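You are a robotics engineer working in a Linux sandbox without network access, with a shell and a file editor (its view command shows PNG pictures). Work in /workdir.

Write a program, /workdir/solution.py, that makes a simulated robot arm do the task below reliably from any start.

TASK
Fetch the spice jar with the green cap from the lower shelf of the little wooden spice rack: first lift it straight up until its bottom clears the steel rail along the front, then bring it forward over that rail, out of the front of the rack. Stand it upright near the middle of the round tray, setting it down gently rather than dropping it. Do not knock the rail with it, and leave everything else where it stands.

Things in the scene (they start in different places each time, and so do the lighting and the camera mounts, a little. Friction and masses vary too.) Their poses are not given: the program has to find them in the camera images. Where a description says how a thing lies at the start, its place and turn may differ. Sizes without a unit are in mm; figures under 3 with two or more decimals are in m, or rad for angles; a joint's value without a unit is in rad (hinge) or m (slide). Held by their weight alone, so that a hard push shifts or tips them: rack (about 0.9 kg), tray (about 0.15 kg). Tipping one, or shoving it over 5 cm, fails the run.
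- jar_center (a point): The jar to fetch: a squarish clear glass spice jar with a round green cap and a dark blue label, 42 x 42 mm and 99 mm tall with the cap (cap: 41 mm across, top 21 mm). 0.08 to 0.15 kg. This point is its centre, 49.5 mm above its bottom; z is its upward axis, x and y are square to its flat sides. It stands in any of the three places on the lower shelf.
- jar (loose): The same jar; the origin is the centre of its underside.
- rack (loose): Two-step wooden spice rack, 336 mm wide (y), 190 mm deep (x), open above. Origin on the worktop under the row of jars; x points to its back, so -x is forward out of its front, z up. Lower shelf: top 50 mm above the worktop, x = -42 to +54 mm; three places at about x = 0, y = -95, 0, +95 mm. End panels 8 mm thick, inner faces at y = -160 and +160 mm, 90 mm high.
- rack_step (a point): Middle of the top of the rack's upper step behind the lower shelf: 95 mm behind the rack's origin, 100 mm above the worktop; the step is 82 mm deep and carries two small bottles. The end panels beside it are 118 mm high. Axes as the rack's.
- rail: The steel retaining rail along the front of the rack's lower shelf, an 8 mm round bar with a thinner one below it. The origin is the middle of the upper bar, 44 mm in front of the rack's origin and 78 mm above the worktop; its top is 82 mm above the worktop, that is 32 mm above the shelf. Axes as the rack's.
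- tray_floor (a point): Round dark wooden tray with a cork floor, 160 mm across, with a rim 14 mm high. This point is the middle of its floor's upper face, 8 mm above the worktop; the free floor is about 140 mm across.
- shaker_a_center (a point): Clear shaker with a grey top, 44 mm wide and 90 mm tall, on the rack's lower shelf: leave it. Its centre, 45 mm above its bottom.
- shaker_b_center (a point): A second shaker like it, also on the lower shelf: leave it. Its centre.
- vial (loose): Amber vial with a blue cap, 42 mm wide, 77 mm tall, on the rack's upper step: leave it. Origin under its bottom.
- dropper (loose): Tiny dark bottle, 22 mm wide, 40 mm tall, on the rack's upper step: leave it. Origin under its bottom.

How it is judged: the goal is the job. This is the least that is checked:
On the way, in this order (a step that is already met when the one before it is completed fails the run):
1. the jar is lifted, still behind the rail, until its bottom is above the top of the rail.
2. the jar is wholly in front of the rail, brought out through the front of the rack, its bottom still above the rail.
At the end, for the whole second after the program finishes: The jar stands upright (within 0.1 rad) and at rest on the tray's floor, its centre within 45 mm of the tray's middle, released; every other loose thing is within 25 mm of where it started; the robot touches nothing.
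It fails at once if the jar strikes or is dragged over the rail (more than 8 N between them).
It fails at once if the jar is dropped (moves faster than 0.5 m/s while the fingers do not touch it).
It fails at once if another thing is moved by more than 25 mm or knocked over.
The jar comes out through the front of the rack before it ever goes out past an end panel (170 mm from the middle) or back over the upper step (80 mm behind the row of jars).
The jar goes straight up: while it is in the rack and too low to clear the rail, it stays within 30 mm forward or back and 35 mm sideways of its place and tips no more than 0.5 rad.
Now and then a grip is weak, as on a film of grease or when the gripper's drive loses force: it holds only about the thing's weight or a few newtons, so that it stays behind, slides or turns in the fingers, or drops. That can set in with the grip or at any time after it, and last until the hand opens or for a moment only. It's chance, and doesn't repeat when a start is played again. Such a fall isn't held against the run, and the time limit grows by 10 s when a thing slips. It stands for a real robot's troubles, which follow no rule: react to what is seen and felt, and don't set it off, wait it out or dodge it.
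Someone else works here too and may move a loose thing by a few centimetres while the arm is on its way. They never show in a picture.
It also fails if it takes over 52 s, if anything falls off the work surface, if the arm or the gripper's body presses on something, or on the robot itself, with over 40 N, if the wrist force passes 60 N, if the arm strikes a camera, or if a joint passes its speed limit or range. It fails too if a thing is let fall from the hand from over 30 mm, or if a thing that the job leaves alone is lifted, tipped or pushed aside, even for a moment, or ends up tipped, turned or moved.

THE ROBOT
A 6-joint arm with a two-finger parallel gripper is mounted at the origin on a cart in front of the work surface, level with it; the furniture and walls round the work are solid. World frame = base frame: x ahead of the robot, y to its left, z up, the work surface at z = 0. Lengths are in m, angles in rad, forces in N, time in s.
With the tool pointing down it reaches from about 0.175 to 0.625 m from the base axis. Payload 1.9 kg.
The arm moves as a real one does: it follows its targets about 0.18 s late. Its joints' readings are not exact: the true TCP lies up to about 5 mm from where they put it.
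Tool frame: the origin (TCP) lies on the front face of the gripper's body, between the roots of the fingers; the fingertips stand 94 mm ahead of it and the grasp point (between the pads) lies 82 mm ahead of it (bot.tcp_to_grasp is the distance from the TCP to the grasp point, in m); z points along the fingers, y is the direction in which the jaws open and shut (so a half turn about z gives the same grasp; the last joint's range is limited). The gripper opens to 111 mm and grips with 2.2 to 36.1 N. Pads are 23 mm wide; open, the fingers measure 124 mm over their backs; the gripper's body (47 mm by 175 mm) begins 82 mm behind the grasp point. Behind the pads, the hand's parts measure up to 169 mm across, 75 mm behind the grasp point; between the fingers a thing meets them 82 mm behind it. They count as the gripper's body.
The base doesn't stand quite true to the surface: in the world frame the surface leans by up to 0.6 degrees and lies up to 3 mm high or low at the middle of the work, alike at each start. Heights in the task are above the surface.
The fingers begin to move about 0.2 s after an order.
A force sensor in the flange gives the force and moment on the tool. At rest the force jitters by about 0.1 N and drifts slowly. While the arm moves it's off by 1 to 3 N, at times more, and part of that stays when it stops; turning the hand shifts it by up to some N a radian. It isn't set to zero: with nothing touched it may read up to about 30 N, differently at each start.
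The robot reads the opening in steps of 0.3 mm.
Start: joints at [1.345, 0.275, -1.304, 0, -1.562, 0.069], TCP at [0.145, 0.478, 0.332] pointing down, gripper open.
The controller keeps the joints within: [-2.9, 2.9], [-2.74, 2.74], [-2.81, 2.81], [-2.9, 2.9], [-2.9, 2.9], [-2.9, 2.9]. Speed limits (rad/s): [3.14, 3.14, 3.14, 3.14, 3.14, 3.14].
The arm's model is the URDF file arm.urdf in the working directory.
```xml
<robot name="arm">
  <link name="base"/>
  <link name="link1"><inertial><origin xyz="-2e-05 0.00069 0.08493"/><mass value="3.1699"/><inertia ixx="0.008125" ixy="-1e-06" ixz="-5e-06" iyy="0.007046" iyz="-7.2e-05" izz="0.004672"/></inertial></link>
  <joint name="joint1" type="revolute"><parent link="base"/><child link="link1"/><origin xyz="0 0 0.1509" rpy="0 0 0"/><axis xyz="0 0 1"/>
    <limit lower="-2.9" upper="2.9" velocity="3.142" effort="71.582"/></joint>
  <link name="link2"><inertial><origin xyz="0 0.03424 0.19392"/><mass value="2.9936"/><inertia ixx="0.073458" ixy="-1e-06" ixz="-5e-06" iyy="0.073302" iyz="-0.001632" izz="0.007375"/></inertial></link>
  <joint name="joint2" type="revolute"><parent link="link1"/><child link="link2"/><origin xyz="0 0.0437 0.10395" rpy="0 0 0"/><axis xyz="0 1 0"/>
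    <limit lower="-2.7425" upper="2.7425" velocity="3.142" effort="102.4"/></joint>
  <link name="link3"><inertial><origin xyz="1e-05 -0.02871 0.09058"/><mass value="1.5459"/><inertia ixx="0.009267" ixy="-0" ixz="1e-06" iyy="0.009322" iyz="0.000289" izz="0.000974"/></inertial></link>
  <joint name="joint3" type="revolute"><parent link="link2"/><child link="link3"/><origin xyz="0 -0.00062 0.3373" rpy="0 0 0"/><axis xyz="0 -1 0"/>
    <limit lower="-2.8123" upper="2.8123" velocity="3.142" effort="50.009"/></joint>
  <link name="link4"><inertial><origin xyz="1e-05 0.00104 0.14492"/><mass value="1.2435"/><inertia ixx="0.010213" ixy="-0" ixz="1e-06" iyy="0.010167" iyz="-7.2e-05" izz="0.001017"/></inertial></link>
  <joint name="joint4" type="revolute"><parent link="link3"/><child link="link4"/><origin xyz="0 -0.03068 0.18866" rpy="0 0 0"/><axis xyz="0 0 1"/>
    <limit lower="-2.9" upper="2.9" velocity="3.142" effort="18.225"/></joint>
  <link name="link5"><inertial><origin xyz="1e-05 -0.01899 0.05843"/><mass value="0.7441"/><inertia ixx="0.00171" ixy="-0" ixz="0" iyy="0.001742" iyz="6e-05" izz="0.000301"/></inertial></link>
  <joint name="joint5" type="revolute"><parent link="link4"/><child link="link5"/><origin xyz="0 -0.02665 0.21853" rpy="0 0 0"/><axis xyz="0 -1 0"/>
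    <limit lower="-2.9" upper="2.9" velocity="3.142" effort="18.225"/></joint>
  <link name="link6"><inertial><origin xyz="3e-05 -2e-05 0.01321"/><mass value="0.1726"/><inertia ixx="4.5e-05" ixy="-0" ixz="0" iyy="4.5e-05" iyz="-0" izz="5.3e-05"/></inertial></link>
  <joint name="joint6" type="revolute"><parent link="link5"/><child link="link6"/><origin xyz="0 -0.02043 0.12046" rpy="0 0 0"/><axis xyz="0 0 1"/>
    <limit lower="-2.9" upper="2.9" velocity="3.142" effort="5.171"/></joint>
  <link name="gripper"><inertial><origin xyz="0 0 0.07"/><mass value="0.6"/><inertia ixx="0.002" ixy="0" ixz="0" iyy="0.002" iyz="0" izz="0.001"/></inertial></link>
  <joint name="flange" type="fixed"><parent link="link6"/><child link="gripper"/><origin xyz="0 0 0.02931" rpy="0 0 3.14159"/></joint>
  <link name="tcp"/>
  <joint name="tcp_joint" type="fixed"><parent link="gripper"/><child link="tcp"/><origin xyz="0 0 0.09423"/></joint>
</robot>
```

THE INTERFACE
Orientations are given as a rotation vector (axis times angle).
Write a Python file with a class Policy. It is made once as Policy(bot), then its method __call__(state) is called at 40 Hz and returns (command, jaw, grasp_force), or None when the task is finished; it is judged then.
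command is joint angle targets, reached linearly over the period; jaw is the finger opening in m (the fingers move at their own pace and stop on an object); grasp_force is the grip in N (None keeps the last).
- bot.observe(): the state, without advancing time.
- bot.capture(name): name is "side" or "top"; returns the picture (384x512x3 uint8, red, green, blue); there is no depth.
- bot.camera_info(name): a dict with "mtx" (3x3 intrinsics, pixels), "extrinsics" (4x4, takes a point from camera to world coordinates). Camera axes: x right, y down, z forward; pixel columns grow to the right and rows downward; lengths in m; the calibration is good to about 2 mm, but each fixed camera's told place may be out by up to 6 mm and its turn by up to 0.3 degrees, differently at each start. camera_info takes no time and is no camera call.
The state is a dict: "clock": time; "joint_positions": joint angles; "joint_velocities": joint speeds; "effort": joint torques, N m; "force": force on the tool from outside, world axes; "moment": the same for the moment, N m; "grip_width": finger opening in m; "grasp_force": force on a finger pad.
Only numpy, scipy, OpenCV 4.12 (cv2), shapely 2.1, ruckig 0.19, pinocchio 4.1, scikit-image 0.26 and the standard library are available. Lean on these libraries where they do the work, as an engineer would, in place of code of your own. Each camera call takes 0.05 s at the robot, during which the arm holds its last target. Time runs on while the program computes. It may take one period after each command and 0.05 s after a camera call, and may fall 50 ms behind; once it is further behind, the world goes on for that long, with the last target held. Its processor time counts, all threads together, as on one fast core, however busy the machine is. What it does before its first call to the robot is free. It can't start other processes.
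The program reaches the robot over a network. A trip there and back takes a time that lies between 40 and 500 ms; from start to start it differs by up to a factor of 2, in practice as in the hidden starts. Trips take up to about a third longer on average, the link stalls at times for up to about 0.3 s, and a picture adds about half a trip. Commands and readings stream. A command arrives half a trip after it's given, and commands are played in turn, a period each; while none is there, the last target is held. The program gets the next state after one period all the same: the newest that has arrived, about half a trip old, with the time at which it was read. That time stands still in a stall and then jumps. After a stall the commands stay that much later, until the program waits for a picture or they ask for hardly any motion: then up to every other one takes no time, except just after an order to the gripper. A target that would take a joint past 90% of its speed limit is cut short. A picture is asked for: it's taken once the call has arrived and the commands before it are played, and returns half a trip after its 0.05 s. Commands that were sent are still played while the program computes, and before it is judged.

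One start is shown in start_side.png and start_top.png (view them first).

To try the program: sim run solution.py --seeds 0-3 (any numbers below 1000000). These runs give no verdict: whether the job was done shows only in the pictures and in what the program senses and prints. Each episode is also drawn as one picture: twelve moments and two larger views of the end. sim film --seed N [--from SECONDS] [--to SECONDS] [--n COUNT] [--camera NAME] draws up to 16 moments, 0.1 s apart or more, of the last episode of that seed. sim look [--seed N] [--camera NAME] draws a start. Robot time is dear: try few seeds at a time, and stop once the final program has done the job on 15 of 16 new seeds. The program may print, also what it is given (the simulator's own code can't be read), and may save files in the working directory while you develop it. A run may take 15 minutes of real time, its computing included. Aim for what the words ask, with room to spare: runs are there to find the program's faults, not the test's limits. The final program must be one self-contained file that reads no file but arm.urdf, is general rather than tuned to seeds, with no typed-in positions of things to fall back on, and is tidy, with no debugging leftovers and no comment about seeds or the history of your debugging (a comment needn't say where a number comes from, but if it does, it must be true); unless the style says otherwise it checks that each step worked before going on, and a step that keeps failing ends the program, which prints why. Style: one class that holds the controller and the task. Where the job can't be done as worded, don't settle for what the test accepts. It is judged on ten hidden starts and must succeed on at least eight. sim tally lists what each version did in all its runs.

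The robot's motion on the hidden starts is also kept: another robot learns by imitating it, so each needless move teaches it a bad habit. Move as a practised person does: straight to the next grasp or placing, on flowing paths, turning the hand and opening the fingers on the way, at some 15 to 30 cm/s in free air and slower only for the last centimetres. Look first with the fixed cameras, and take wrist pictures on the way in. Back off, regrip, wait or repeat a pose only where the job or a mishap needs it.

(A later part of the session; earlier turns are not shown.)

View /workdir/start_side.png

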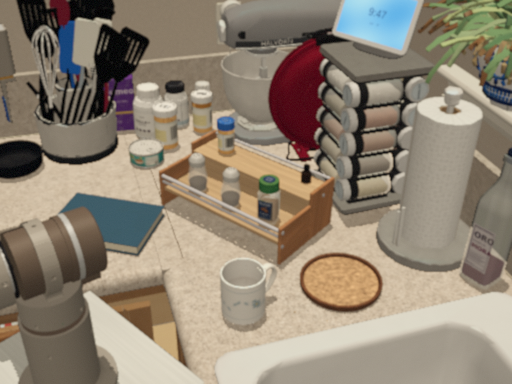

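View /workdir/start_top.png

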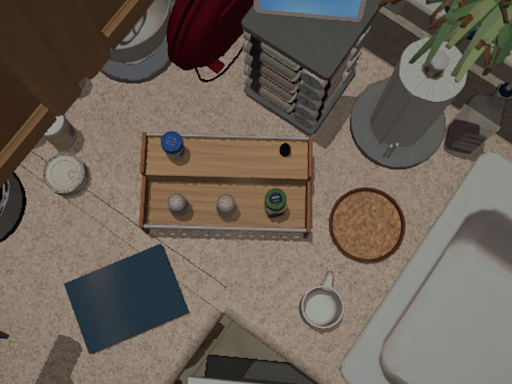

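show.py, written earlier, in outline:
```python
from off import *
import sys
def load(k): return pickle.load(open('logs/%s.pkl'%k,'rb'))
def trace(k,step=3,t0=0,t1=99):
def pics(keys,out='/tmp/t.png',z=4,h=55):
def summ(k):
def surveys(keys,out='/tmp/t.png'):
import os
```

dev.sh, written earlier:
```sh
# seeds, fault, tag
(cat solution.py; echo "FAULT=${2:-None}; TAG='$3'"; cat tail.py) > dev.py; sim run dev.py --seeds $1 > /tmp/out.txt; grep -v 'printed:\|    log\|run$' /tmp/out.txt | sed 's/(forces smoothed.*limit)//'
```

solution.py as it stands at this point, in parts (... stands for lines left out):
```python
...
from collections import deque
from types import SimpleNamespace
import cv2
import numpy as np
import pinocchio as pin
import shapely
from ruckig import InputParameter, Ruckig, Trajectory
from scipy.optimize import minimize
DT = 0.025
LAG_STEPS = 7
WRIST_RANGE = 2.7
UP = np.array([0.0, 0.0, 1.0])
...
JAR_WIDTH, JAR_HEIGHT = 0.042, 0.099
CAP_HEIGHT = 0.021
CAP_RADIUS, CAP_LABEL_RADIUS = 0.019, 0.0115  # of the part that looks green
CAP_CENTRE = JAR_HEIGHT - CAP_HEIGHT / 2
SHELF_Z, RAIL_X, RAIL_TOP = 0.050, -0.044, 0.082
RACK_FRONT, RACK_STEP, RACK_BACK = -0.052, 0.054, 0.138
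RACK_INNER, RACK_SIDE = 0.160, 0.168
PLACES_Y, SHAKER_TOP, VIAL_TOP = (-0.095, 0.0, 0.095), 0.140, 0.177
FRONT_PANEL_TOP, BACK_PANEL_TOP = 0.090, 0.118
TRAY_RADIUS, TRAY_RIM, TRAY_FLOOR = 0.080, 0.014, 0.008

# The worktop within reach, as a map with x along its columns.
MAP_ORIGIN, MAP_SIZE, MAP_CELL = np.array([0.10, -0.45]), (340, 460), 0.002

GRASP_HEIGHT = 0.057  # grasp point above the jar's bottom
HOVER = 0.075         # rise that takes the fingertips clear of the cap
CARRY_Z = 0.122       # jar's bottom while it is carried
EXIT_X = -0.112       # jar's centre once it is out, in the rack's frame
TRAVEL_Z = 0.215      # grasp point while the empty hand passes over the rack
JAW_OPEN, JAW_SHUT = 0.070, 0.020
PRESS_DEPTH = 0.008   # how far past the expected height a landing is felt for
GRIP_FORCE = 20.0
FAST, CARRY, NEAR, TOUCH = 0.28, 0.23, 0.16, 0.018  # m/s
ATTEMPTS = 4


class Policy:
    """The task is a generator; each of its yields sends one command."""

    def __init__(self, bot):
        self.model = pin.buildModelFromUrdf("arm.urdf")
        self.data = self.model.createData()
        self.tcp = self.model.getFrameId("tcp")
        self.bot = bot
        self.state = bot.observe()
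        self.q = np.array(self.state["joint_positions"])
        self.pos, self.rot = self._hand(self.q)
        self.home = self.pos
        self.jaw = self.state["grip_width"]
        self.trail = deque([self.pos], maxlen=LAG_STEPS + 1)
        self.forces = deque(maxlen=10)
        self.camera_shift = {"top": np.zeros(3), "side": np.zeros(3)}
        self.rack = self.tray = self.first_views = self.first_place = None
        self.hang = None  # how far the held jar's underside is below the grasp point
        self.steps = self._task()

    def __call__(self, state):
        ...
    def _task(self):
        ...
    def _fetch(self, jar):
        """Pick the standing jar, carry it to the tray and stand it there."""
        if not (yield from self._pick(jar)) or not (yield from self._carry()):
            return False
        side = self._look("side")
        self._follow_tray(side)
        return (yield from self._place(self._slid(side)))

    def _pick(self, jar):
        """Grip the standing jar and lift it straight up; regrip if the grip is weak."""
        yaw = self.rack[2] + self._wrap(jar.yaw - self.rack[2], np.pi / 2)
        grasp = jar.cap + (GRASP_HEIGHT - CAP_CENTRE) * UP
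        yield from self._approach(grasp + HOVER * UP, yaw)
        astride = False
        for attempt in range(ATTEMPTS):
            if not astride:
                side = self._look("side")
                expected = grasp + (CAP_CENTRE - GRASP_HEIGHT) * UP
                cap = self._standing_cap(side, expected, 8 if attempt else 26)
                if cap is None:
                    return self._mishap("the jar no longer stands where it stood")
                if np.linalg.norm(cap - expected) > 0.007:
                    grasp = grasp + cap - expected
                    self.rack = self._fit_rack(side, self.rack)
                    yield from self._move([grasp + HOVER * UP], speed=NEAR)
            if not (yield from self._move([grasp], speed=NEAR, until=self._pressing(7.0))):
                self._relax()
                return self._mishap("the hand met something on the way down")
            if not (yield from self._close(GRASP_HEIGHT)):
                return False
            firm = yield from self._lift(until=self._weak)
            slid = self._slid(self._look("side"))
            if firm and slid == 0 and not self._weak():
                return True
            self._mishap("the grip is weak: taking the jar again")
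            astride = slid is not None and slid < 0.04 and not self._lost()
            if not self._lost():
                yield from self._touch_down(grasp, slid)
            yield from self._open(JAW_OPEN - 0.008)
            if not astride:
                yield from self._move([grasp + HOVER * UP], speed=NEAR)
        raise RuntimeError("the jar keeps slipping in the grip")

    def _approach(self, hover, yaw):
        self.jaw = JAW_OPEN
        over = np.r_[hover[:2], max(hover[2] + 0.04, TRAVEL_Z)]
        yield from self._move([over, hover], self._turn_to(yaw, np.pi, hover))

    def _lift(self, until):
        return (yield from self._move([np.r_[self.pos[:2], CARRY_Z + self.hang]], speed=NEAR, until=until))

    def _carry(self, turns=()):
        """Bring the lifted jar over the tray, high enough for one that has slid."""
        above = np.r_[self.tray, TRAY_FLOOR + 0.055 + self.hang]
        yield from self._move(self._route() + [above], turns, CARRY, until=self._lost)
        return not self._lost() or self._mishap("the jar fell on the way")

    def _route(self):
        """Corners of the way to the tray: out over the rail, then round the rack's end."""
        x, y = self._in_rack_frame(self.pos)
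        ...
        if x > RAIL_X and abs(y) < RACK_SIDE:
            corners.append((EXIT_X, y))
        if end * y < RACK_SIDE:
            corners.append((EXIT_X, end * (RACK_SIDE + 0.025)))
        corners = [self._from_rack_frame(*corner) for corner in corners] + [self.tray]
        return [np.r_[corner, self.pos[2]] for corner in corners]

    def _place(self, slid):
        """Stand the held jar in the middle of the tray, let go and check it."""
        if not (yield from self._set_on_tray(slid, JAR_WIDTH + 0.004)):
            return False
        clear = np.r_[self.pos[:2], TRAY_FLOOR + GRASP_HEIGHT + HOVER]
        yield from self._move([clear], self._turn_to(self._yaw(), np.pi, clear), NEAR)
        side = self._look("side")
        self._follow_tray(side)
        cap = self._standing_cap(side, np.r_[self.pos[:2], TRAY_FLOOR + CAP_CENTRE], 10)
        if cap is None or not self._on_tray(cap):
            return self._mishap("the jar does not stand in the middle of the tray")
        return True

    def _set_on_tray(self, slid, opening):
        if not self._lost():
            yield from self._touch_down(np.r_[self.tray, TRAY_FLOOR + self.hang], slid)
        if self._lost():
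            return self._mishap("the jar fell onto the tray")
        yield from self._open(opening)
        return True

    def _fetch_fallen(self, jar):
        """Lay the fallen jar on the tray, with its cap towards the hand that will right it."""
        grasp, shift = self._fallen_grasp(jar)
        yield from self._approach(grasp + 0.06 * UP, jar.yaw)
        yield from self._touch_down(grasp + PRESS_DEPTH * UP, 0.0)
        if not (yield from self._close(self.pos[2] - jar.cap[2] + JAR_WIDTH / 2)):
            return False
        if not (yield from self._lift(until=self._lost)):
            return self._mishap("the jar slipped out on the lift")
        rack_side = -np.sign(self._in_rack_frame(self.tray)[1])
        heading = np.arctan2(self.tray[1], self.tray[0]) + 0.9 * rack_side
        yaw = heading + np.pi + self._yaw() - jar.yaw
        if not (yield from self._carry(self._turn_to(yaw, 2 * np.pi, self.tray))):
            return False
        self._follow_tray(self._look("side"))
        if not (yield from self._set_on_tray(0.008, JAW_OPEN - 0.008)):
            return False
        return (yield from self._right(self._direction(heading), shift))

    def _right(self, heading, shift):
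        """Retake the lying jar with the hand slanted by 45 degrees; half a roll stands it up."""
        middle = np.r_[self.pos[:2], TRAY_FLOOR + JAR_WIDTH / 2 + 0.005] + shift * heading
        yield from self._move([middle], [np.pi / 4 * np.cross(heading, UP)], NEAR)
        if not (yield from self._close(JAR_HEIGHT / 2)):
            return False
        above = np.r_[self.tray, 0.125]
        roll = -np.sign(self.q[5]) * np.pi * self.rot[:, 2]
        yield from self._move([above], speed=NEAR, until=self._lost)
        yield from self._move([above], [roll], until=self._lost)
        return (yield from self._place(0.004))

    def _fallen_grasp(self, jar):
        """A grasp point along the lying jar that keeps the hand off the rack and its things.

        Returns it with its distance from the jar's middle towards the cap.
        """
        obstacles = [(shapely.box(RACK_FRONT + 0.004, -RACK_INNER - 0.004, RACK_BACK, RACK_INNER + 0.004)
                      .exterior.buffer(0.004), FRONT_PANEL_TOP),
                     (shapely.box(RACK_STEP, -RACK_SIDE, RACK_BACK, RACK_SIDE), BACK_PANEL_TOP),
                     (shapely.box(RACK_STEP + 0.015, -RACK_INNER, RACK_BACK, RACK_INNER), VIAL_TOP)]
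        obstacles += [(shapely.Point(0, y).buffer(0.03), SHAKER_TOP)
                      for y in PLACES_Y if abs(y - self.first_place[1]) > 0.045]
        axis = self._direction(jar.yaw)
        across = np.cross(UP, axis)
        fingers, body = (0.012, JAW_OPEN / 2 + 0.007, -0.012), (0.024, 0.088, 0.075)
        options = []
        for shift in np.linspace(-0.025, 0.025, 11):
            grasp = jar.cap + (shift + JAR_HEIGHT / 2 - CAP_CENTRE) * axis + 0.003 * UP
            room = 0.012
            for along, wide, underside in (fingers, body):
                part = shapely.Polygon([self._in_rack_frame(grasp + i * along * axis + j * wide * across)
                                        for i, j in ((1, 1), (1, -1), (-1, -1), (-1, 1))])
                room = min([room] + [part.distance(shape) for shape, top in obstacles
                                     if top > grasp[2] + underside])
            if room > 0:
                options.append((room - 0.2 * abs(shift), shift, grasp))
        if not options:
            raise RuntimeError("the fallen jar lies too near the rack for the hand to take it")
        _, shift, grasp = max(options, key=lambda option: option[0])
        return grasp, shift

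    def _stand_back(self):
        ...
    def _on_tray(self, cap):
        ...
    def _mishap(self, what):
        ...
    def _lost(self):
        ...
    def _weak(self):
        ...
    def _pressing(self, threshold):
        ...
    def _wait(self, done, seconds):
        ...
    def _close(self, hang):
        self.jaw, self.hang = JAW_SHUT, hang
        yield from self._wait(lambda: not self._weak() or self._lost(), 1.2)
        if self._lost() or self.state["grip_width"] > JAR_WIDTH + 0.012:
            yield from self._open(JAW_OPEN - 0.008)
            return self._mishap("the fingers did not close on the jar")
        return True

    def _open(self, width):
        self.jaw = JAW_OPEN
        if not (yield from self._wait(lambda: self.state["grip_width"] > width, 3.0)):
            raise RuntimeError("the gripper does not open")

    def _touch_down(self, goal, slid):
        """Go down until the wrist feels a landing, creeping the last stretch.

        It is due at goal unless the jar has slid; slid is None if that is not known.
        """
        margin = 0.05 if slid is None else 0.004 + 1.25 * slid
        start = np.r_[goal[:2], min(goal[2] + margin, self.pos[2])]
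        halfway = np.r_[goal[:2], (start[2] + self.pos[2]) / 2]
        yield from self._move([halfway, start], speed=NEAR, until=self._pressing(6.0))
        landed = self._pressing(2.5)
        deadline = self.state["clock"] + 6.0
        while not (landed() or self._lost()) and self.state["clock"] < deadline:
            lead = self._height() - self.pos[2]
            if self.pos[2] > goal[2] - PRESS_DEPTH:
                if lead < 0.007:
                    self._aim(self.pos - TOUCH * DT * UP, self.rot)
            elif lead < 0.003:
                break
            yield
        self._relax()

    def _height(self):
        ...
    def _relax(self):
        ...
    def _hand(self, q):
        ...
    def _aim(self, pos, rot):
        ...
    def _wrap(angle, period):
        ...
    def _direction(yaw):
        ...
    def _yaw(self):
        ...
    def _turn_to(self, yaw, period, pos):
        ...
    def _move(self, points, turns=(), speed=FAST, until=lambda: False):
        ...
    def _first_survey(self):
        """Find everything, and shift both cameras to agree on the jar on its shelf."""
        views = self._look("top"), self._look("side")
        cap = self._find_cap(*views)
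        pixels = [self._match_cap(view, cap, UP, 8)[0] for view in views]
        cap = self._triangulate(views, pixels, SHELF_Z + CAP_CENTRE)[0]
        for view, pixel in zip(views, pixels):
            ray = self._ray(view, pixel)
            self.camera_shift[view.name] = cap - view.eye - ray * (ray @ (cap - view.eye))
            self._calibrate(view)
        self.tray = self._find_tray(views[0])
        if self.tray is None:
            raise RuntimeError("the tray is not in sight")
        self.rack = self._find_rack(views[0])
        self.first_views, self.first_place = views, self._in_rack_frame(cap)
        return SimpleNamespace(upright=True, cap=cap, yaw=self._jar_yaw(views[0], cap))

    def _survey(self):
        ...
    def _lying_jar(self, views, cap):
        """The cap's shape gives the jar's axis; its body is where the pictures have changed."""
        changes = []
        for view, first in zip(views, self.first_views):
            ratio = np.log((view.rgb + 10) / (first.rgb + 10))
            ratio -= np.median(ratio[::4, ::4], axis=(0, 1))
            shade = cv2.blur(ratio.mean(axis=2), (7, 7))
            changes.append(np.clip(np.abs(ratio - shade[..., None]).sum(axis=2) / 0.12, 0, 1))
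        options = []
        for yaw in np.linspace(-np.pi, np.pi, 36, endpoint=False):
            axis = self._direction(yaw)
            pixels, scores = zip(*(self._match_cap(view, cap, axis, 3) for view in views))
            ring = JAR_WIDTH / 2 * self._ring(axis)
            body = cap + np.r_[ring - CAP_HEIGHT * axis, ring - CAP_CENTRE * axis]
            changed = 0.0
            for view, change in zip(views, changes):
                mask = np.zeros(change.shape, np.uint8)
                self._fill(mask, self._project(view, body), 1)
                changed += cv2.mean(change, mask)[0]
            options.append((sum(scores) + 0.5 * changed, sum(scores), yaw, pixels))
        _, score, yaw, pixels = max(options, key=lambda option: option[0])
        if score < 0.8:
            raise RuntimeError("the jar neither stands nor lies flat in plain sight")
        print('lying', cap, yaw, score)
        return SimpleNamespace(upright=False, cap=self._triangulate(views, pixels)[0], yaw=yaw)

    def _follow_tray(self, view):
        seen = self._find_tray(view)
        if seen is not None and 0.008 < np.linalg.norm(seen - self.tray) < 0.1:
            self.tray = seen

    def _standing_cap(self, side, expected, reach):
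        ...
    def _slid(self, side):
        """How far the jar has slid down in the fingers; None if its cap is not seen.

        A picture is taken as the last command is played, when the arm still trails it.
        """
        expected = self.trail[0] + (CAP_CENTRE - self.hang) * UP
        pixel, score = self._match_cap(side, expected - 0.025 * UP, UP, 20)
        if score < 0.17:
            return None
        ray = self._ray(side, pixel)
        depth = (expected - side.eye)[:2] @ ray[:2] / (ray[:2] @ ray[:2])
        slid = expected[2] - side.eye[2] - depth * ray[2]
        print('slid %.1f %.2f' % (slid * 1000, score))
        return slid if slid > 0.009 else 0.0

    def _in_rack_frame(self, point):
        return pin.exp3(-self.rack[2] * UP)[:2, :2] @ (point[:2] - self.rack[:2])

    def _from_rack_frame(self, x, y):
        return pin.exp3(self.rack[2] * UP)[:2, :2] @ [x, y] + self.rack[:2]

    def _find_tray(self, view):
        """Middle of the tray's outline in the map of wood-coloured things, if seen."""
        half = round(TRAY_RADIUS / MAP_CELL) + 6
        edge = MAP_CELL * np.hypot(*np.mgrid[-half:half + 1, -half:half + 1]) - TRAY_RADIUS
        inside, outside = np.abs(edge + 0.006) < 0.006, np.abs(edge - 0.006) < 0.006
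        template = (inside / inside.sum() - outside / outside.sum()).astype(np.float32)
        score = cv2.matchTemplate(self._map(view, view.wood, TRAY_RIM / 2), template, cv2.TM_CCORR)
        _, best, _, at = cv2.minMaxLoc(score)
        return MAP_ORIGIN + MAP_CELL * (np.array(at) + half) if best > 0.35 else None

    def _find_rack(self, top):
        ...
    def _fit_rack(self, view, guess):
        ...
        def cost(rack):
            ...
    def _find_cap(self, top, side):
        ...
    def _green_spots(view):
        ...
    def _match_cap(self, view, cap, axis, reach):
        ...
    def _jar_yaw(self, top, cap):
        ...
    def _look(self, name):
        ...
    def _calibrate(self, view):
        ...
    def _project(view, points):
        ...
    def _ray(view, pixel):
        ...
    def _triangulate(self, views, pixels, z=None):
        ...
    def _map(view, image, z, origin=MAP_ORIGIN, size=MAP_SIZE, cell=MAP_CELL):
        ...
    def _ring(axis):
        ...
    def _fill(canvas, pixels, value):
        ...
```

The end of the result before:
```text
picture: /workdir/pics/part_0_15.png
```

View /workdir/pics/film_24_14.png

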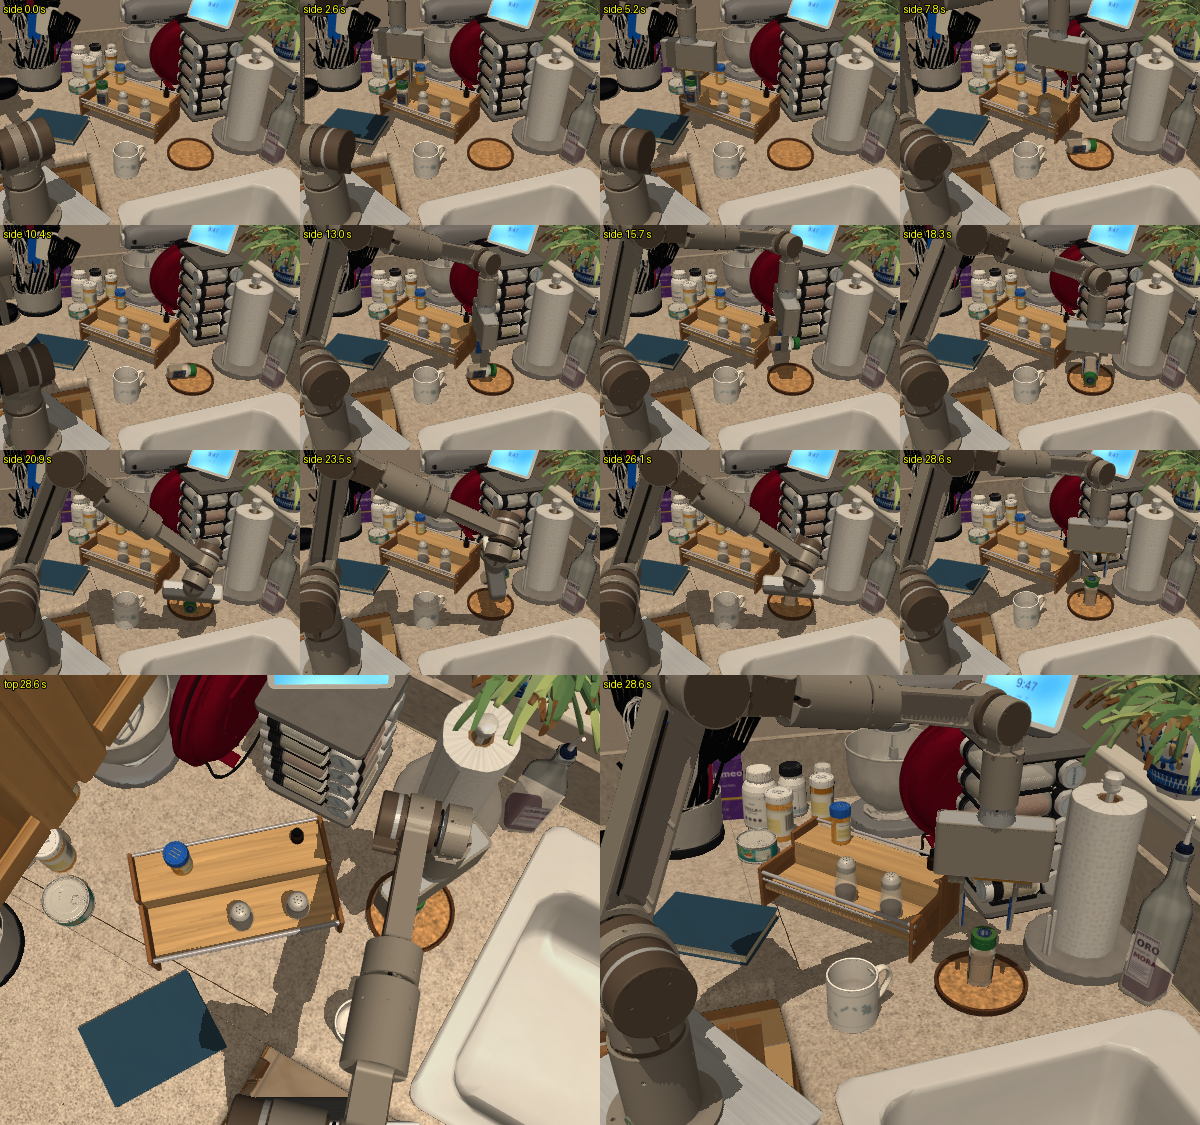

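```bash
cd /workdir; python3 - <<'E'
s=open('solution.py').read()
def rep(a,b):
    global s
    assert s.count(a)==1,a
    s=s.replace(a,b)
rep("JAW_OPEN, JAW_SHUT = 0.070, 0.020","JAW_OPEN, JAW_NARROW, JAW_SHUT = 0.070, 0.062, 0.020")
rep('''        yield from self._approach(grasp + HOVER * UP, yaw)''','''        yield from self._approach(grasp + HOVER * UP, yaw, JAW_OPEN)''')
rep('''    def _approach(self, hover, yaw):
        self.jaw = JAW_OPEN''','''    def _approach(self, hover, yaw, jaw):
        self.jaw = jaw''')
rep('''        yield from self._approach(grasp + 0.06 * UP, jar.yaw)
        yield from self._touch_down(grasp + PRESS_DEPTH * UP, 0.0)''','''        yield from self._approach(grasp + 0.06 * UP, jar.yaw, JAW_NARROW)
        yield from self._touch_down(grasp + PRESS_DEPTH * UP, 0.015)''')
rep("self._set_on_tray(slid, JAR_WIDTH + 0.004)","self._set_down(self.tray, slid, JAR_WIDTH + 0.004)")
rep("def _set_on_tray(self, slid, opening):","def _set_down(self, spot, slid, opening):")
rep("np.r_[self.tray, TRAY_FLOOR + self.hang], slid","np.r_[spot, TRAY_FLOOR + self.hang], slid")
rep('''        if not (yield from self._set_on_tray(0.008, JAW_OPEN - 0.008)):
            return False
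        return (yield from self._right(self._direction(heading), shift))

    def _right(self, heading, shift):''','''        heading = self._direction(heading)
        if not (yield from self._set_down(self.tray - shift * heading[:2], 0.012, JAW_NARROW)):
            return False
        return (yield from self._right(heading))

    def _right(self, heading):''')
rep("np.r_[self.pos[:2], TRAY_FLOOR + JAR_WIDTH / 2 + 0.005] + shift * heading","np.r_[self.tray, TRAY_FLOOR + JAR_WIDTH / 2 + 0.005]")
s=s.replace("self._open(JAW_OPEN - 0.008)","self._open(JAW_NARROW)")
rep("(0.012, JAW_OPEN / 2 + 0.007, -0.012)","(0.012, JAW_NARROW / 2 + 0.007, -0.012)")
rep("np.linspace(-0.025, 0.025, 11)","np.linspace(-0.035, 0.035, 15)")
open('solution.py','w').write(s)
E
cat > an4.py <<'E'
from show import *
import sys
pc=load(sys.argv[1])['pics']; idx=[j for j,p in enumerate(pc) if p['name']=='top']
d={'top':pc[0]['img'],'side':pc[1]['img'],'top_info':pc[0]['info'],'side_info':pc[1]['info']}
p=Policy(Bot(d)); p._first_survey(); i=idx[1]; d['top']=pc[i]['img']; d['side']=pc[i+1]['img']
jar=p._survey(); print(jar,p.rack,p._in_rack_frame(jar.cap),jar.yaw-p.rack[2],p.first_place); print(p._fallen_grasp(jar))
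E
python3 an4.py b241767
```

View /workdir/pics/part_0_15.png

```text
lying [ 0.458  -0.052   0.0331] -1.0471975511965979 1.374539
namespace(upright=False, cap=array([ 0.4582, -0.0506,  0.0329]), yaw=np.float64(-1.0471975511965979)) [0.4779 0.161  0.2865] [-0.0788 -0.1974] -1.333650720378822 [-0.0019  0.0954]
(array([ 0.4562, -0.0472,  0.0359]), np.float64(0.035))
```

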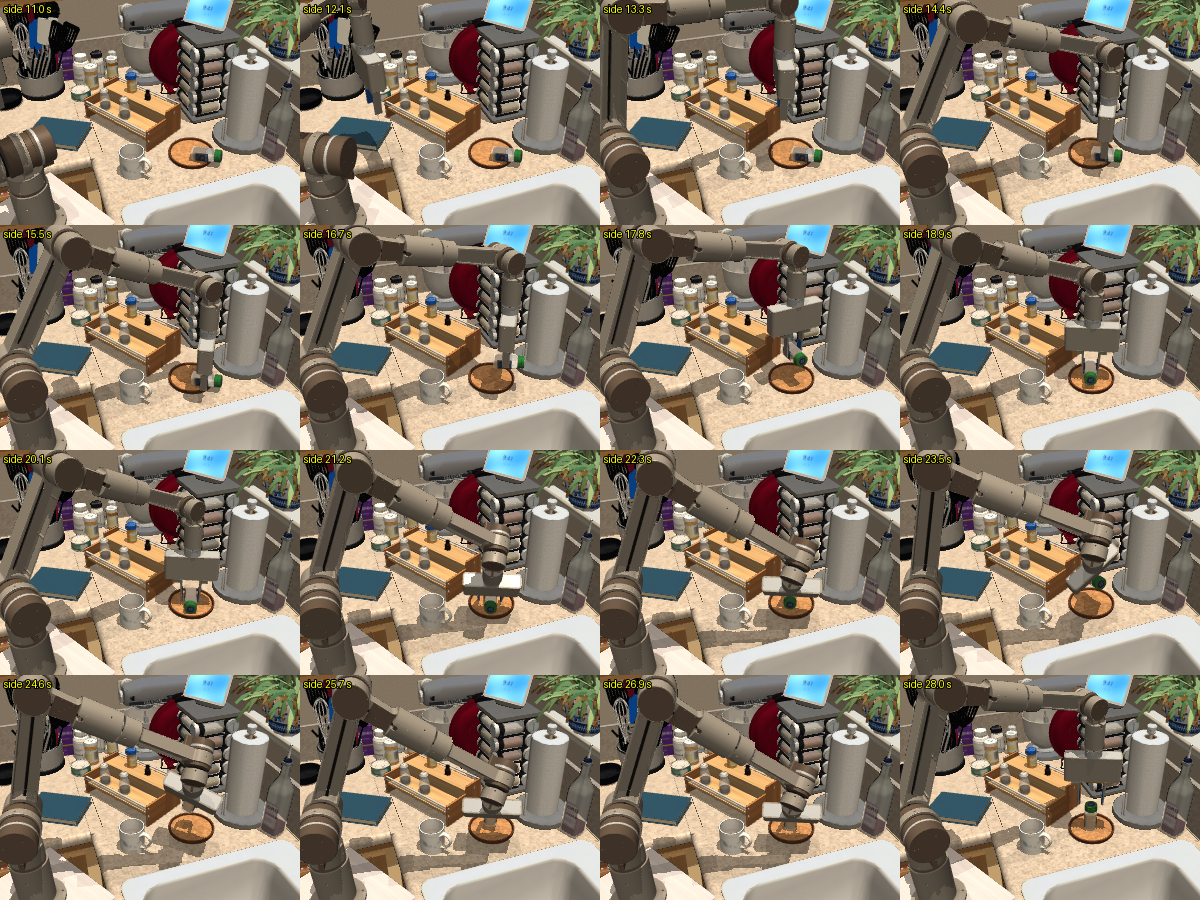

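```bash
cd /workdir; python3 - <<'E'
s=open('solution.py').read()
def rep(a,b):
    global s
    assert s.count(a)==1,a
    s=s.replace(a,b)
rep('''    def _carry(self, turns=()):
        """Bring the lifted jar over the tray, high enough for one that has slid."""
        above = np.r_[self.tray, TRAY_FLOOR + 0.055 + self.hang]
''','''    def _carry(self, height, turns=()):
        """Bring the lifted jar over the tray, ending with its underside at this height."""
        above = np.r_[self.tray, height + self.hang]
''')
rep("(yield from self._carry()):","(yield from self._carry(ARRIVE_Z)):")
rep("self._carry(self._turn_to(","self._carry(CARRY_Z, self._turn_to(")
rep("EXIT_X = ","ARRIVE_Z = 0.063      # and over the tray, where even one that has slid is still clear\nEXIT_X = ")
open('solution.py','w').write(s)
E
sh dev.sh 13 "('drop',1.8,.35)" c;  sh dev.sh 17 "('sag',0.3,9)" c; sh dev.sh 18 "('drop',0.45,.05)" c
cp solution.py keep.py; sed -i 's/= 0.28, 0.23, 0.16/= 0.28, 0.16, 0.16/' solution.py
sh dev.sh 12 "('drop',1.6,.35)" d; sh dev.sh 19 "('drop',2.0,.35)" d; sh dev.sh 21 "('drop',1.6,.35)" d; cp keep.py solution.py
```

```text
seed 13: ran (28.57 s, 0.12 s of it while the program computed)
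  peaks : {'wrist_N': 8.08, 'joint_speed': 0.55}
    key c241767
    slid 1.9 0.60
    6.0 s: the jar fell on the way
    lying [ 0.45803986 -0.05202315  0.03312227] -1.0471975511965979 1.374539
seed 13 drawn, picture: /workdir/pics/film_26_13.png
seed 17: ran (13.97 s)
  peaks : {'wrist_N': 8.57, 'joint_speed': 0.23}
    key c238716
    slid -0.2 0.47
    4.4 s: the grip is weak: taking the jar again
    slid -1.6 0.46
    slid -4.6 0.73
seed 17 drawn, picture: /workdir/pics/film_27_17.png
seed 18: ran (10.41 s, 0.1 s of it while the program computed)
  peaks : {'wrist_N': 27.55, 'joint_speed': 0.31}; upsets: ['tray was moved 35 mm at 3.9 s']
    key c212461
    slid 0.3 0.46
    5.1 s: the grip is weak: taking the jar again
    6.4 s: the hand met something on the way down
    lying [ 0.49210953 -0.00334118  0.07193735] -1.5707963267948966 1.4175918
    Stopped: the fallen jar lies too near the rack for the hand to take it
seed 18 drawn, picture: /workdir/pics/film_28_18.png
seed 12: ran (9.57 s)
  peaks : {'wrist_N': 1.87, 'joint_speed': 0.33}
    key d222515
    slid -0.9 0.36
    6.0 s: the jar fell on the way
    Stopped: the jar's green cap is not in sight of both cameras
seed 12 drawn, picture: /workdir/pics/film_29_12.png
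seed 19: ran (14.17 s)
  peaks : {'wrist_N': 8.66, 'joint_speed': 0.22}
    key d222961
    slid -2.0 0.49
    4.3 s: the grip is weak: taking the jar again
    slid -0.6 0.47
    slid -1.2 0.69
seed 19 drawn, picture: /workdir/pics/film_30_19.png
seed 21: ran (31.54 s, 0.13 s of it while the program computed)
  peaks : {'wrist_N': 7.9, 'joint_speed': 0.57}
    key d240491
    slid -0.3 0.46
    6.6 s: the jar fell on the way
    lying [0.35545062 0.11443586 0.02653206] 1.3962634015954638 1.4208133
seed 21 drawn, picture: /workdir/pics/film_31_21.png
```

```bash
cd /workdir; python3 -c "
from show import *
summ('d222961'); trace('c212461',2,4.4,6.6); pics(['c212461'])"; sim film --seed 18 --from 4.9 --to 6.6 --n 12; sim film --seed 12 --from 5.4 --to 6.8 --n 12
```

View /workdir/pics/part_1_18.png

View /workdir/pics/part_2_12.png

```text
d222961 | 0.00 jaw=70 | 3.42 jaw=20 3.97 w41.2 g3.0 3.99 w40.9 g19.9 4.17 w40.9 g15.3 4.35 w40.9 g8.2 | 5.33 jaw=70 | 6.05 jaw=20 6.60 w41.2 g1.6 6.62 w40.9 g20.0 8.66 w40.9 g12.9 8.71 w40.9 g10.5 8.78 w40.9 g20.0 | 11.63 jaw=70
154 4.40 cmd [487.7  10.3 111.8] act [488.1  10.3 107.6] F [3.2 1.8 0.9] M [ 0.06  0.02 -0.03] w 41.2/20 g 19.9 
156 4.45 cmd [487.7  10.3 117.5] act [488.1  10.3 107.5] F [3.3 1.8 0.6] M [-0.02  0.02 -0.04] w 41.2/20 g 19.9 
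158 4.50 cmd [487.7  10.3 125.1] act [488.1  10.3 107.6] F [3.6 2.2 1.1] M [ 0.05  0.   -0.04] w 41.2/20 g 19.9 
160 4.55 cmd [487.7  10.3 133. ] act [487.4  10.3 107.6] F [ 3.7  2.1 -1.1] M [ 0.02 -0.1  -0.03] w 41.2/20 g 19.9 
162 4.60 cmd [487.7  10.3 141. ] act [485.3  10.2 108.3] F [ 4.1  2.5 -2.2] M [-0.    0.02 -0.06] w 41.2/20 g 19.9 
164 4.65 cmd [487.7  10.3 149. ] act [484.5  10.1 111.8] F [ 3.8  1.8 -3.2] M [-0.01  0.03 -0.04] w 41.2/20 g 19.9 
166 4.70 cmd [487.7  10.3 157. ] act [485.5  10.2 118.5] F [ 4.1  2.  -2.1] M [ 0.01 -0.01 -0.04] w 41.2/20 g 19.9 
168 4.75 cmd [487.7  10.3 164.9] act [487.   10.3 126.7] F [ 3.7  1.  -2.5] M [ 0.   -0.05 -0.04] w 41.2/46 g 19.9 
170 4.80 cmd [487.7  10.3 171.7] act [487.9  10.3 134.9] F [ 4.1  1.4 -1.7] M [-0.   -0.05 -0.04] w 41.2/46 g 19.9 
172 4.85 cmd [487.7  10.3 176.2] act [487.9  10.4 142.5] F [ 4.1  2.1 -1.2] M [ 0.01 -0.02 -0.05] w 41.2/20 g 19.9 
174 4.90 cmd [487.7  10.3 178.6] act [487.7  10.4 150. ] F [ 4.2  2.8 -1.2] M [ 0.01 -0.01 -0.05] w 41.2/20 g 19.9 
176 4.95 cmd [487.7  10.3 179. ] act [487.8  10.3 157.7] F [ 4.   1.5 -1.8] M [-0.01 -0.01 -0.03] w 41.2/20 g 19.9 
177 4.97 cmd [487.7  10.3 178.9] act [488.   10.3 161.4] F [ 4.   2.5 -1.6] M [-0.   -0.03 -0.05] w 41.2/20 g 19.9 PIC 4.97-5.09
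178 5.12 cmd [487.7  10.3 178.6] act [489.3  10.4 176.4] F [3.7 1.4 0.6] M [ 0.01 -0.02 -0.03] w 42.8/20 g 0.0 
180 5.17 cmd [487.7  10.3 176.2] act [488.7  10.4 177.6] F [3.6 1.7 0.5] M [ 0.02 -0.01 -0.03] w 38.2/20 g 0.0 
182 5.22 cmd [487.7  10.3 171.7] act [488.   10.3 177.8] F [ 4.2  1.4 -0.5] M [-0.   -0.01 -0.04] w 32.5/20 g 0.0 
184 5.27 cmd [487.7  10.3 164.9] act [487.6  10.3 177.9] F [4.3 1.5 0. ] M [ 0.   -0.01 -0.04] w 26.3/20 g 0.0 
186 5.32 cmd [487.7  10.3 157. ] act [487.7  10.3 178. ] F [ 4.3  1.3 -0. ] M [ 0.01  0.01 -0.04] w 22.2/20 g 0.0 
188 5.37 cmd [487.7  10.3 149. ] act [488.5  10.3 177.4] F [4.1 1.7 0.7] M [-0.01 -0.01 -0.04] w 20.9/20 g 0.0 
190 5.42 cmd [487.7  10.3 141. ] act [489.1  10.4 174.6] F [3.9 2.3 1. ] M [ 0.01 -0.03 -0.04] w 20.3/20 g 0.0 
192 5.47 cmd [487.7  10.3 168.8] act [488.9  10.4 169.3] F [ 3.4  4.1 12. ] M [ 0.18  0.01 -0.04] w 20.1/70 g 7.8 
194 5.52 cmd [487.7  10.3 168.8] act [492.4  10.  169.4] F [ 2.7  3.6 15.9] M [-0.02  0.3  -0.06] w 20.1/70 g 7.4 
196 5.57 cmd [487.7  10.3 168.8] act [495.5   8.8 169.3] F [ 1.   2.8 31.4] M [-0.36  0.81 -0.11] w 20.1/70 g 15.2 
198 5.62 cmd [487.7  10.3 168.8] act [497.    8.3 169.5] F [ 1.9  1.8 26.1] M [-0.39  0.49 -0.08] w 20.1/70 g 12.9 
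200 5.67 cmd [487.7  10.3 168.8] act [494.2   9.1 169.4] F [ 2.3  1.8 16.3] M [-0.15  0.42 -0.06] w 20.1/70 g 7.8 
202 5.72 cmd [487.7  10.3 168.8] act [491.9  10.2 169.4] F [ 2.9  2.4 10.7] M [-0.    0.28 -0.07] w 20.1/70 g 5.0 
204 5.77 cmd [487.7  10.3 168.8] act [490.7   9.9 169.5] F [3.5 2.1 7.1] M [-0.05  0.15 -0.06] w 23.6/70 g 3.5 
206 5.82 cmd [487.7  10.3 168.8] act [489.9   9.7 169.6] F [3.1 2.  5.6] M [-0.1   0.05 -0.05] w 28.7/70 g 2.7 
208 5.87 cmd [487.7  10.3 168.8] act [489.5   9.9 169.6] F [3.5 2.7 4.7] M [-0.08  0.   -0.04] w 34.4/70 g 2.2 
210 5.92 cmd [487.7  10.3 168.8] act [489.1   9.8 169.6] F [3.5 2.2 4.2] M [-0.1  -0.02 -0.04] w 40.6/70 g 1.9 
212 5.97 cmd [487.7  10.3 168.8] act [488.8   9.5 169.4] F [3.6 1.5 3.7] M [-0.16 -0.04 -0.04] w 46.9/70 g 1.7 
214 6.02 cmd [487.7  10.3 168.8] act [488.5   9.9 169.3] F [3.8 2.  3.3] M [-0.14 -0.06 -0.04] w 53.1/70 g 1.4 
216 6.07 cmd [487.7  10.3 168.8] act [488.2  10.1 169. ] F [4.  1.4 2.4] M [-0.13 -0.06 -0.03] w 59.3/70 g 1.1 
218 6.12 cmd [487.7  10.3 168.4] act [487.9  10.  168.7] F [4.1 1.5 1.8] M [-0.13 -0.05 -0.03] w 65.3/70 g 0.8 
220 6.17 cmd [487.7  10.3 166.2] act [487.8  10.1 168.5] F [3.9 1.4 1.3] M [-0.12 -0.05 -0.04] w 68.3/70 g 0.7 
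222 6.22 cmd [487.7  10.3 161.8] act [487.7  10.2 168.5] F [4.2 1.8 1.3] M [-0.1  -0.06 -0.05] w 69.4/70 g 0.6 
224 6.27 cmd [487.7  10.3 155.4] act [487.7  10.2 168.4] F [4.3 1.6 1.2] M [-0.11 -0.07 -0.03] w 69.9/70 g 0.7 
226 6.32 cmd [487.7  10.3 147.6] act [487.8  10.  168.3] F [4.  1.4 2.9] M [-0.21 -0.06 -0.05] w 69.9/70 g 1.3 
228 6.37 cmd [487.7  10.3 139.8] act [488.9   9.6 168. ] F [3.4 0.7 5.8] M [-0.43 -0.05 -0.05] w 69.9/70 g 2.8 
230 6.42 cmd [487.7  10.3 166.9] act [490.6   8.5 167.4] F [ 2.6 -0.1 11.5] M [-0.87  0.01 -0.06] w 69.9/70 g 5.4 
232 6.47 cmd [487.7  10.3 168.2] act [492.7   7.6 165.1] F [ 4.1 -0.9  8.7] M [-0.78 -0.11 -0.05] w 69.9/70 g 3.1 
234 6.52 cmd [487.7  10.3 171.6] act [490.8  10.2 155.9] F [4.6 1.7 1.1] M [ 0.02 -0.11 -0.05] w 69.9/70 g 0.0 
236 6.57 cmd [487.7  10.3 177.2] act [483.2  11.8 146. ] F [ 2.4  3.  -3.7] M [ 0.12  0.11 -0.05] w 69.9/70 g 0.0 
picture: /workdir/pics/part_1_18.png
picture: /workdir/pics/part_2_12.png
```

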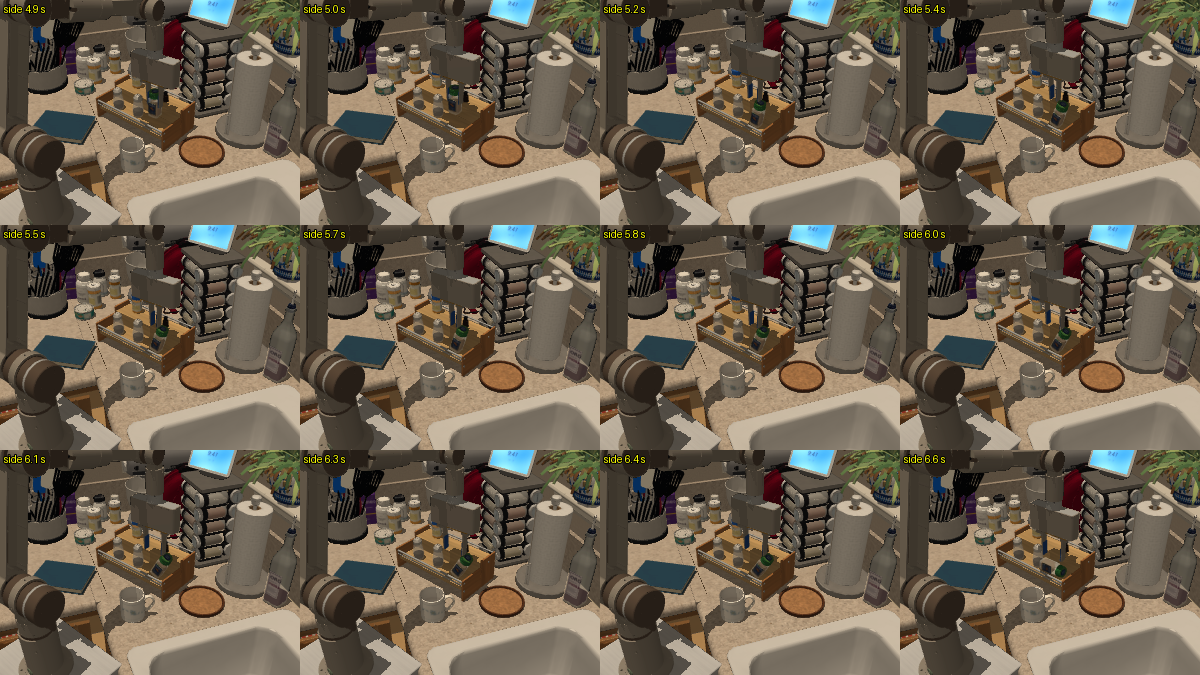

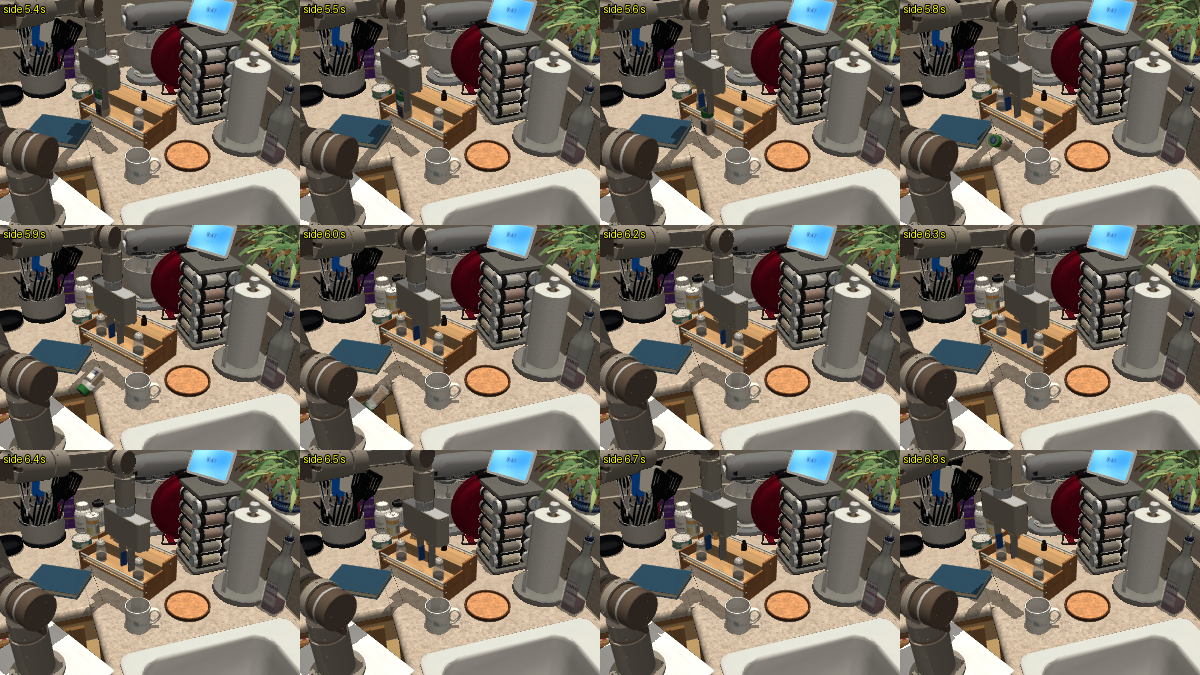

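```bash
cd /workdir; python3 - <<'E'
s=open('solution.py').read()
def rep(a,b):
    global s
    assert s.count(a)==1,a
    s=s.replace(a,b)
def between(a,b,new):
    global s
    i=s.index(a); j=s.index(b,i); s=s[:i]+new+s[j:]
between("            astride = slid is not None",'        raise RuntimeError("the jar keeps','''            if not (yield from self._wait(self._lost, 0.15)):
                yield from self._touch_down(grasp, slid)
            astride = not self._lost()
            self.jaw = JAW_OPEN
            if not astride:
                yield from self._move([grasp + HOVER * UP], speed=NEAR)
            yield from self._open(JAW_NARROW)
''')
rep('''        side = self._look("side")
        self._follow_tray(side)
        return (yield from self._place(self._slid(side)))''','''        return (yield from self._place(self._slid(self._glance())))''')
rep('''                side = self._look("side")
                expected''','''                side = self._glance()
                expected''')
rep('self._slid(self._look("side"))','self._slid(self._glance())')
rep('''        side = self._look("side")
        self._follow_tray(side)
        cap = self._standing_cap(side, ''','''        cap = self._standing_cap(self._glance(), ''')
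rep('self._follow_tray(self._look("side"))','self._glance()')
rep('''    def _follow_tray(self, view):''','''    def _glance(self):
        """A side picture, which the arm hides least of; it keeps track of the tray too."""
        side = self._look("side")
        self._follow_tray(side)
        return side

    def _follow_tray(self, view):''')
rep("ARRIVE_Z = 0.063      # and over the tray, where even one that has slid is still clear","ARRIVE_Z = 0.053      # and as it arrives over the tray, with room for a slide")
rep('''        yield from self._wait(lambda: not self._weak() or self._lost(), 1.2)
        if self._lost() or self.state["grip_width"] > JAR_WIDTH + 0.012:''','''        closed = yield from self._wait(lambda: self.state["grip_width"] < JAR_WIDTH + 0.012, 2.0)
        yield from self._wait(lambda: not self._weak() or self._lost(), 0.4)
        if not closed or self._lost():''')
rep('''        yield from self._move([halfway, start], speed=NEAR, until=self._pressing(6.0))
''','''        grip, bumped = self.state["grasp_force"], self._pressing(6.0)
        yield from self._move([halfway, start], speed=NEAR, until=lambda: (
            bumped() or self._lost() or abs(self.state["grasp_force"] - grip) > 3.0))
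''')
rep('''        It is due at goal unless the jar has slid; slid is None if that is not known.
''','''        It is due at goal, or up to rise above it (None if that is not known).
        A change in the grip may mean a slide, so the creeping then starts at once.
''')
rep("def _touch_down(self, goal, slid):","def _touch_down(self, goal, rise):")
rep("margin = 0.05 if slid is None else 0.004 + 1.25 * slid","margin = 0.05 if rise is None else 0.004 + 1.25 * rise")
rep("def _place(self, slid):","def _place(self, rise):")
rep("self._set_down(self.tray, slid,","self._set_down(self.tray, rise,")
rep("def _set_down(self, spot, slid, opening):","def _set_down(self, spot, rise, opening):")
rep("self.hang], slid)","self.hang], rise)")
between("        obstacles = [(shapely","        axis = self._direction(jar.yaw)","        obstacles = self._rack_obstacles()\n")
rep('''    def _find_tray(self''','''    def _rack_obstacles(self):
        """Outlines, in the rack's frame, and heights of the rack's parts and the things on it."""
        walls = shapely.box(RAIL_X, -RACK_INNER - 0.004, RACK_BACK, RACK_INNER + 0.004).exterior
        return [(walls.buffer(0.005), FRONT_PANEL_TOP),
                (shapely.box(RACK_STEP, -RACK_SIDE, RACK_BACK, RACK_SIDE), BACK_PANEL_TOP),
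                (shapely.box(BOTTLES_X - 0.02, -RACK_INNER, RACK_BACK, RACK_INNER), DROPPER_TOP),
                (shapely.Point(BOTTLES_X, self.vial_y).buffer(0.035), VIAL_TOP),
                *((shapely.Point(0, y).buffer(0.03), SHAKER_TOP) for y in self.shakers_y)]

    def _find_vial(self, top):
        """The vial's place along the upper step: where the step looks bluest."""
        ys = np.linspace(-RACK_INNER, RACK_INNER, 65)
        line = np.array([[*self._from_rack_frame(BOTTLES_X, y), VIAL_TOP] for y in ys])
        blue = cv2.blur(top.rgb[..., 2] - top.rgb[..., 0], (15, 15))
        pixels = self._project(top, line).astype(np.float32)[None]
        return ys[cv2.remap(blue, pixels, None, cv2.INTER_LINEAR).argmax()]

    def _find_tray(self''')
rep("PLACES_Y, SHAKER_TOP, VIAL_TOP = (-0.095, 0.0, 0.095), 0.140, 0.177","PLACES_Y, BOTTLES_X = (-0.095, 0.0, 0.095), 0.095\nSHAKER_TOP, DROPPER_TOP, VIAL_TOP = 0.140, 0.140, 0.177")
rep("self.rack = self.tray = self.first_views = self.first_place = None","self.rack = self.tray = self.first_views = self.shakers_y = self.vial_y = None")
rep("        self.first_views, self.first_place = views, self._in_rack_frame(cap)\n","""        self.shakers_y = sorted(PLACES_Y, key=lambda y: abs(y - self._in_rack_frame(cap)[1]))[1:]
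        self.vial_y = self._find_vial(views[0])
        self.first_views = views
""")
rep("        print('lying', cap, yaw, score)\n","")
rep("        print('slid %.1f %.2f' % (slid * 1000, score))\n","")
open('solution.py','w').write(s)
E
sed -i 's/p.first_place/p.shakers_y,p.vial_y/' an4.py; python3 an4.py c212461; python3 an4.py b241767
python3 - <<'E'
# first survey on the look-only pictures, with a nominal calibration
from show import *
pc=load('c212461')['pics']; T=[]
for s in range(10,30):
    d={'top':cv2.imread('looks/top_%d.png'%s)[:,:,::-1],'top_info':pc[0]['info']}
    p=Policy(Bot(d)); top=p._look('top'); p.tray=p._find_tray(top); p.rack=p._find_rack(top)
    sp=[p._on if 0 else a for a,ar in p._green_spots(top) if a[1]>120]; r=p._ray(top,sp[0]); cap=top.eye+r*(.1385-top.eye[2])/r[2]
    u,sc=p._match_cap(top,cap,UP,8); r=p._ray(top,u); cap=top.eye+r*(.1385-top.eye[2])/r[2]
    print(s,len(sp),p.tray,p.rack,p._in_rack_frame(cap),'%.2f yaw %.2f vial %.3f'%(sc,p._jar_yaw(top,cap)-p.rack[2],p._find_vial(top)))
E
sh dev.sh 18 "('drop',0.45,.05)" e; sh dev.sh 22 "('drop',0.25,.05)" e; sh dev.sh 16 "('drop',3.0,.05)" e
```

```text
namespace(upright=False, cap=array([ 0.4922, -0.0033,  0.071 ]), yaw=np.float64(-1.5707963267948966)) [0.4876 0.1033 0.0083] [ 0.0038 -0.1066] -1.5790685251481456 [0.0, 0.095] 0.09
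(array([0.4922, 0.0357, 0.074 ]), np.float64(0.0))
namespace(upright=False, cap=array([ 0.4582, -0.0506,  0.0329]), yaw=np.float64(-1.0471975511965979)) [0.4779 0.161  0.2865] [-0.0788 -0.1974] -1.333650720378822 [0.0, -0.095] 0.08499999999999999
(array([ 0.4562, -0.0472,  0.0359]), np.float64(0.035))
10 3 [ 0.512 -0.146] [0.4793 0.1511 0.116 ] [-0.0735  0.3992] 0.09 yaw -1.54 vial 0.095
11 3 [ 0.48 -0.17] [0.4341 0.1112 0.0314] [-0.0231  0.4089] 0.05 yaw -1.45 vial 0.075
12 2 [ 0.516 -0.114] [0.4598 0.1697 0.0921] [-0.0072 -0.0057] 0.73 yaw -0.17 vial 0.110
13 2 [ 0.496 -0.124] [0.4846 0.1682 0.3676] [-0.004   0.0974] 0.67 yaw 0.04 vial 0.085
14 3 [ 0.51  -0.142] [0.4739 0.1603 0.2645] [0.0353 0.3691] 0.06 yaw -1.40 vial 0.080
15 2 [ 0.524 -0.138] [ 0.489   0.155  -0.0001] [-0.0055 -0.0938] 0.71 yaw -0.04 vial 0.050
16 2 [ 0.524 -0.176] [0.4884 0.1156 0.1482] [-0.0032 -0.0085] 0.72 yaw 0.27 vial 0.045
17 2 [ 0.546 -0.178] [0.4853 0.1474 0.206 ] [-0.0119 -0.0022] 0.69 yaw 0.12 vial 0.085
18 3 [ 0.492 -0.186] [0.4879 0.1012 0.013 ] [-0.0111  0.4646] 0.16 yaw -0.01 vial 0.090
19 2 [ 0.518 -0.146] [0.4476 0.1708 0.0671] [-0.0054 -0.0938] 0.73 yaw 0.07 vial 0.070
20 2 [ 0.514 -0.158] [0.4546 0.1917 0.2239] [-0.009   0.0955] 0.67 yaw 0.26 vial 0.115
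21 3 [ 0.494 -0.154] [0.4682 0.1474 0.058 ] [-0.0709  0.3846] 0.05 yaw -1.50 vial 0.045
22 2 [ 0.506 -0.19 ] [0.4575 0.0966 0.0817] [-0.0067 -0.0949] 0.74 yaw -0.10 vial 0.090
23 2 [ 0.546 -0.152] [0.5017 0.1257 0.0463] [-0.0021  0.0025] 0.70 yaw -0.09 vial 0.090
24 2 [ 0.532 -0.192] [0.4835 0.1539 0.3187] [-0.0038  0.0021] 0.71 yaw -0.00 vial 0.110
25 2 [ 0.562 -0.11 ] [0.4799 0.172  0.3253] [-0.0099  0.0951] 0.71 yaw 0.20 vial 0.080
26 4 [ 0.514 -0.14 ] [0.476  0.1587 0.2739] [-0.2669  0.0681] 0.06 yaw 0.62 vial 0.090
27 2 [ 0.54  -0.174] [0.4992 0.105  0.1415] [0.0013 0.002 ] 0.71 yaw -0.12 vial 0.050
28 2 [ 0.556 -0.15 ] [0.4769 0.1481 0.1327] [-0.0046  0.0995] 0.70 yaw 0.32 vial 0.080
29 2 [ 0.464 -0.17 ] [0.4739 0.1186 0.0343] [-0.0027 -0.0983] 0.72 yaw -0.08 vial 0.070
seed 18: ran (16.57 s)
  peaks : {'wrist_N': 7.84, 'joint_speed': 0.25}; upsets: ['tray was moved 35 mm at 3.9 s']
    key e212461
    5.1 s: the grip is weak: taking the jar again
    7.8 s: the grip is weak: taking the jar again
seed 18 drawn, picture: /workdir/pics/film_32_18.png
seed 22: ran (14.47 s)
  peaks : {'wrist_N': 6.43, 'joint_speed': 0.25}
    key e243884
    5.2 s: the grip is weak: taking the jar again
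seed 22 drawn, picture: /workdir/pics/film_33_22.png
seed 16: ran (9.62 s)
  peaks : {'wrist_N': 5.6, 'joint_speed': 0.24}; upsets: ['tray was moved 20 mm at 5.9 s']
    key e215382
seed 16 drawn, picture: /workdir/pics/film_34_16.png
```

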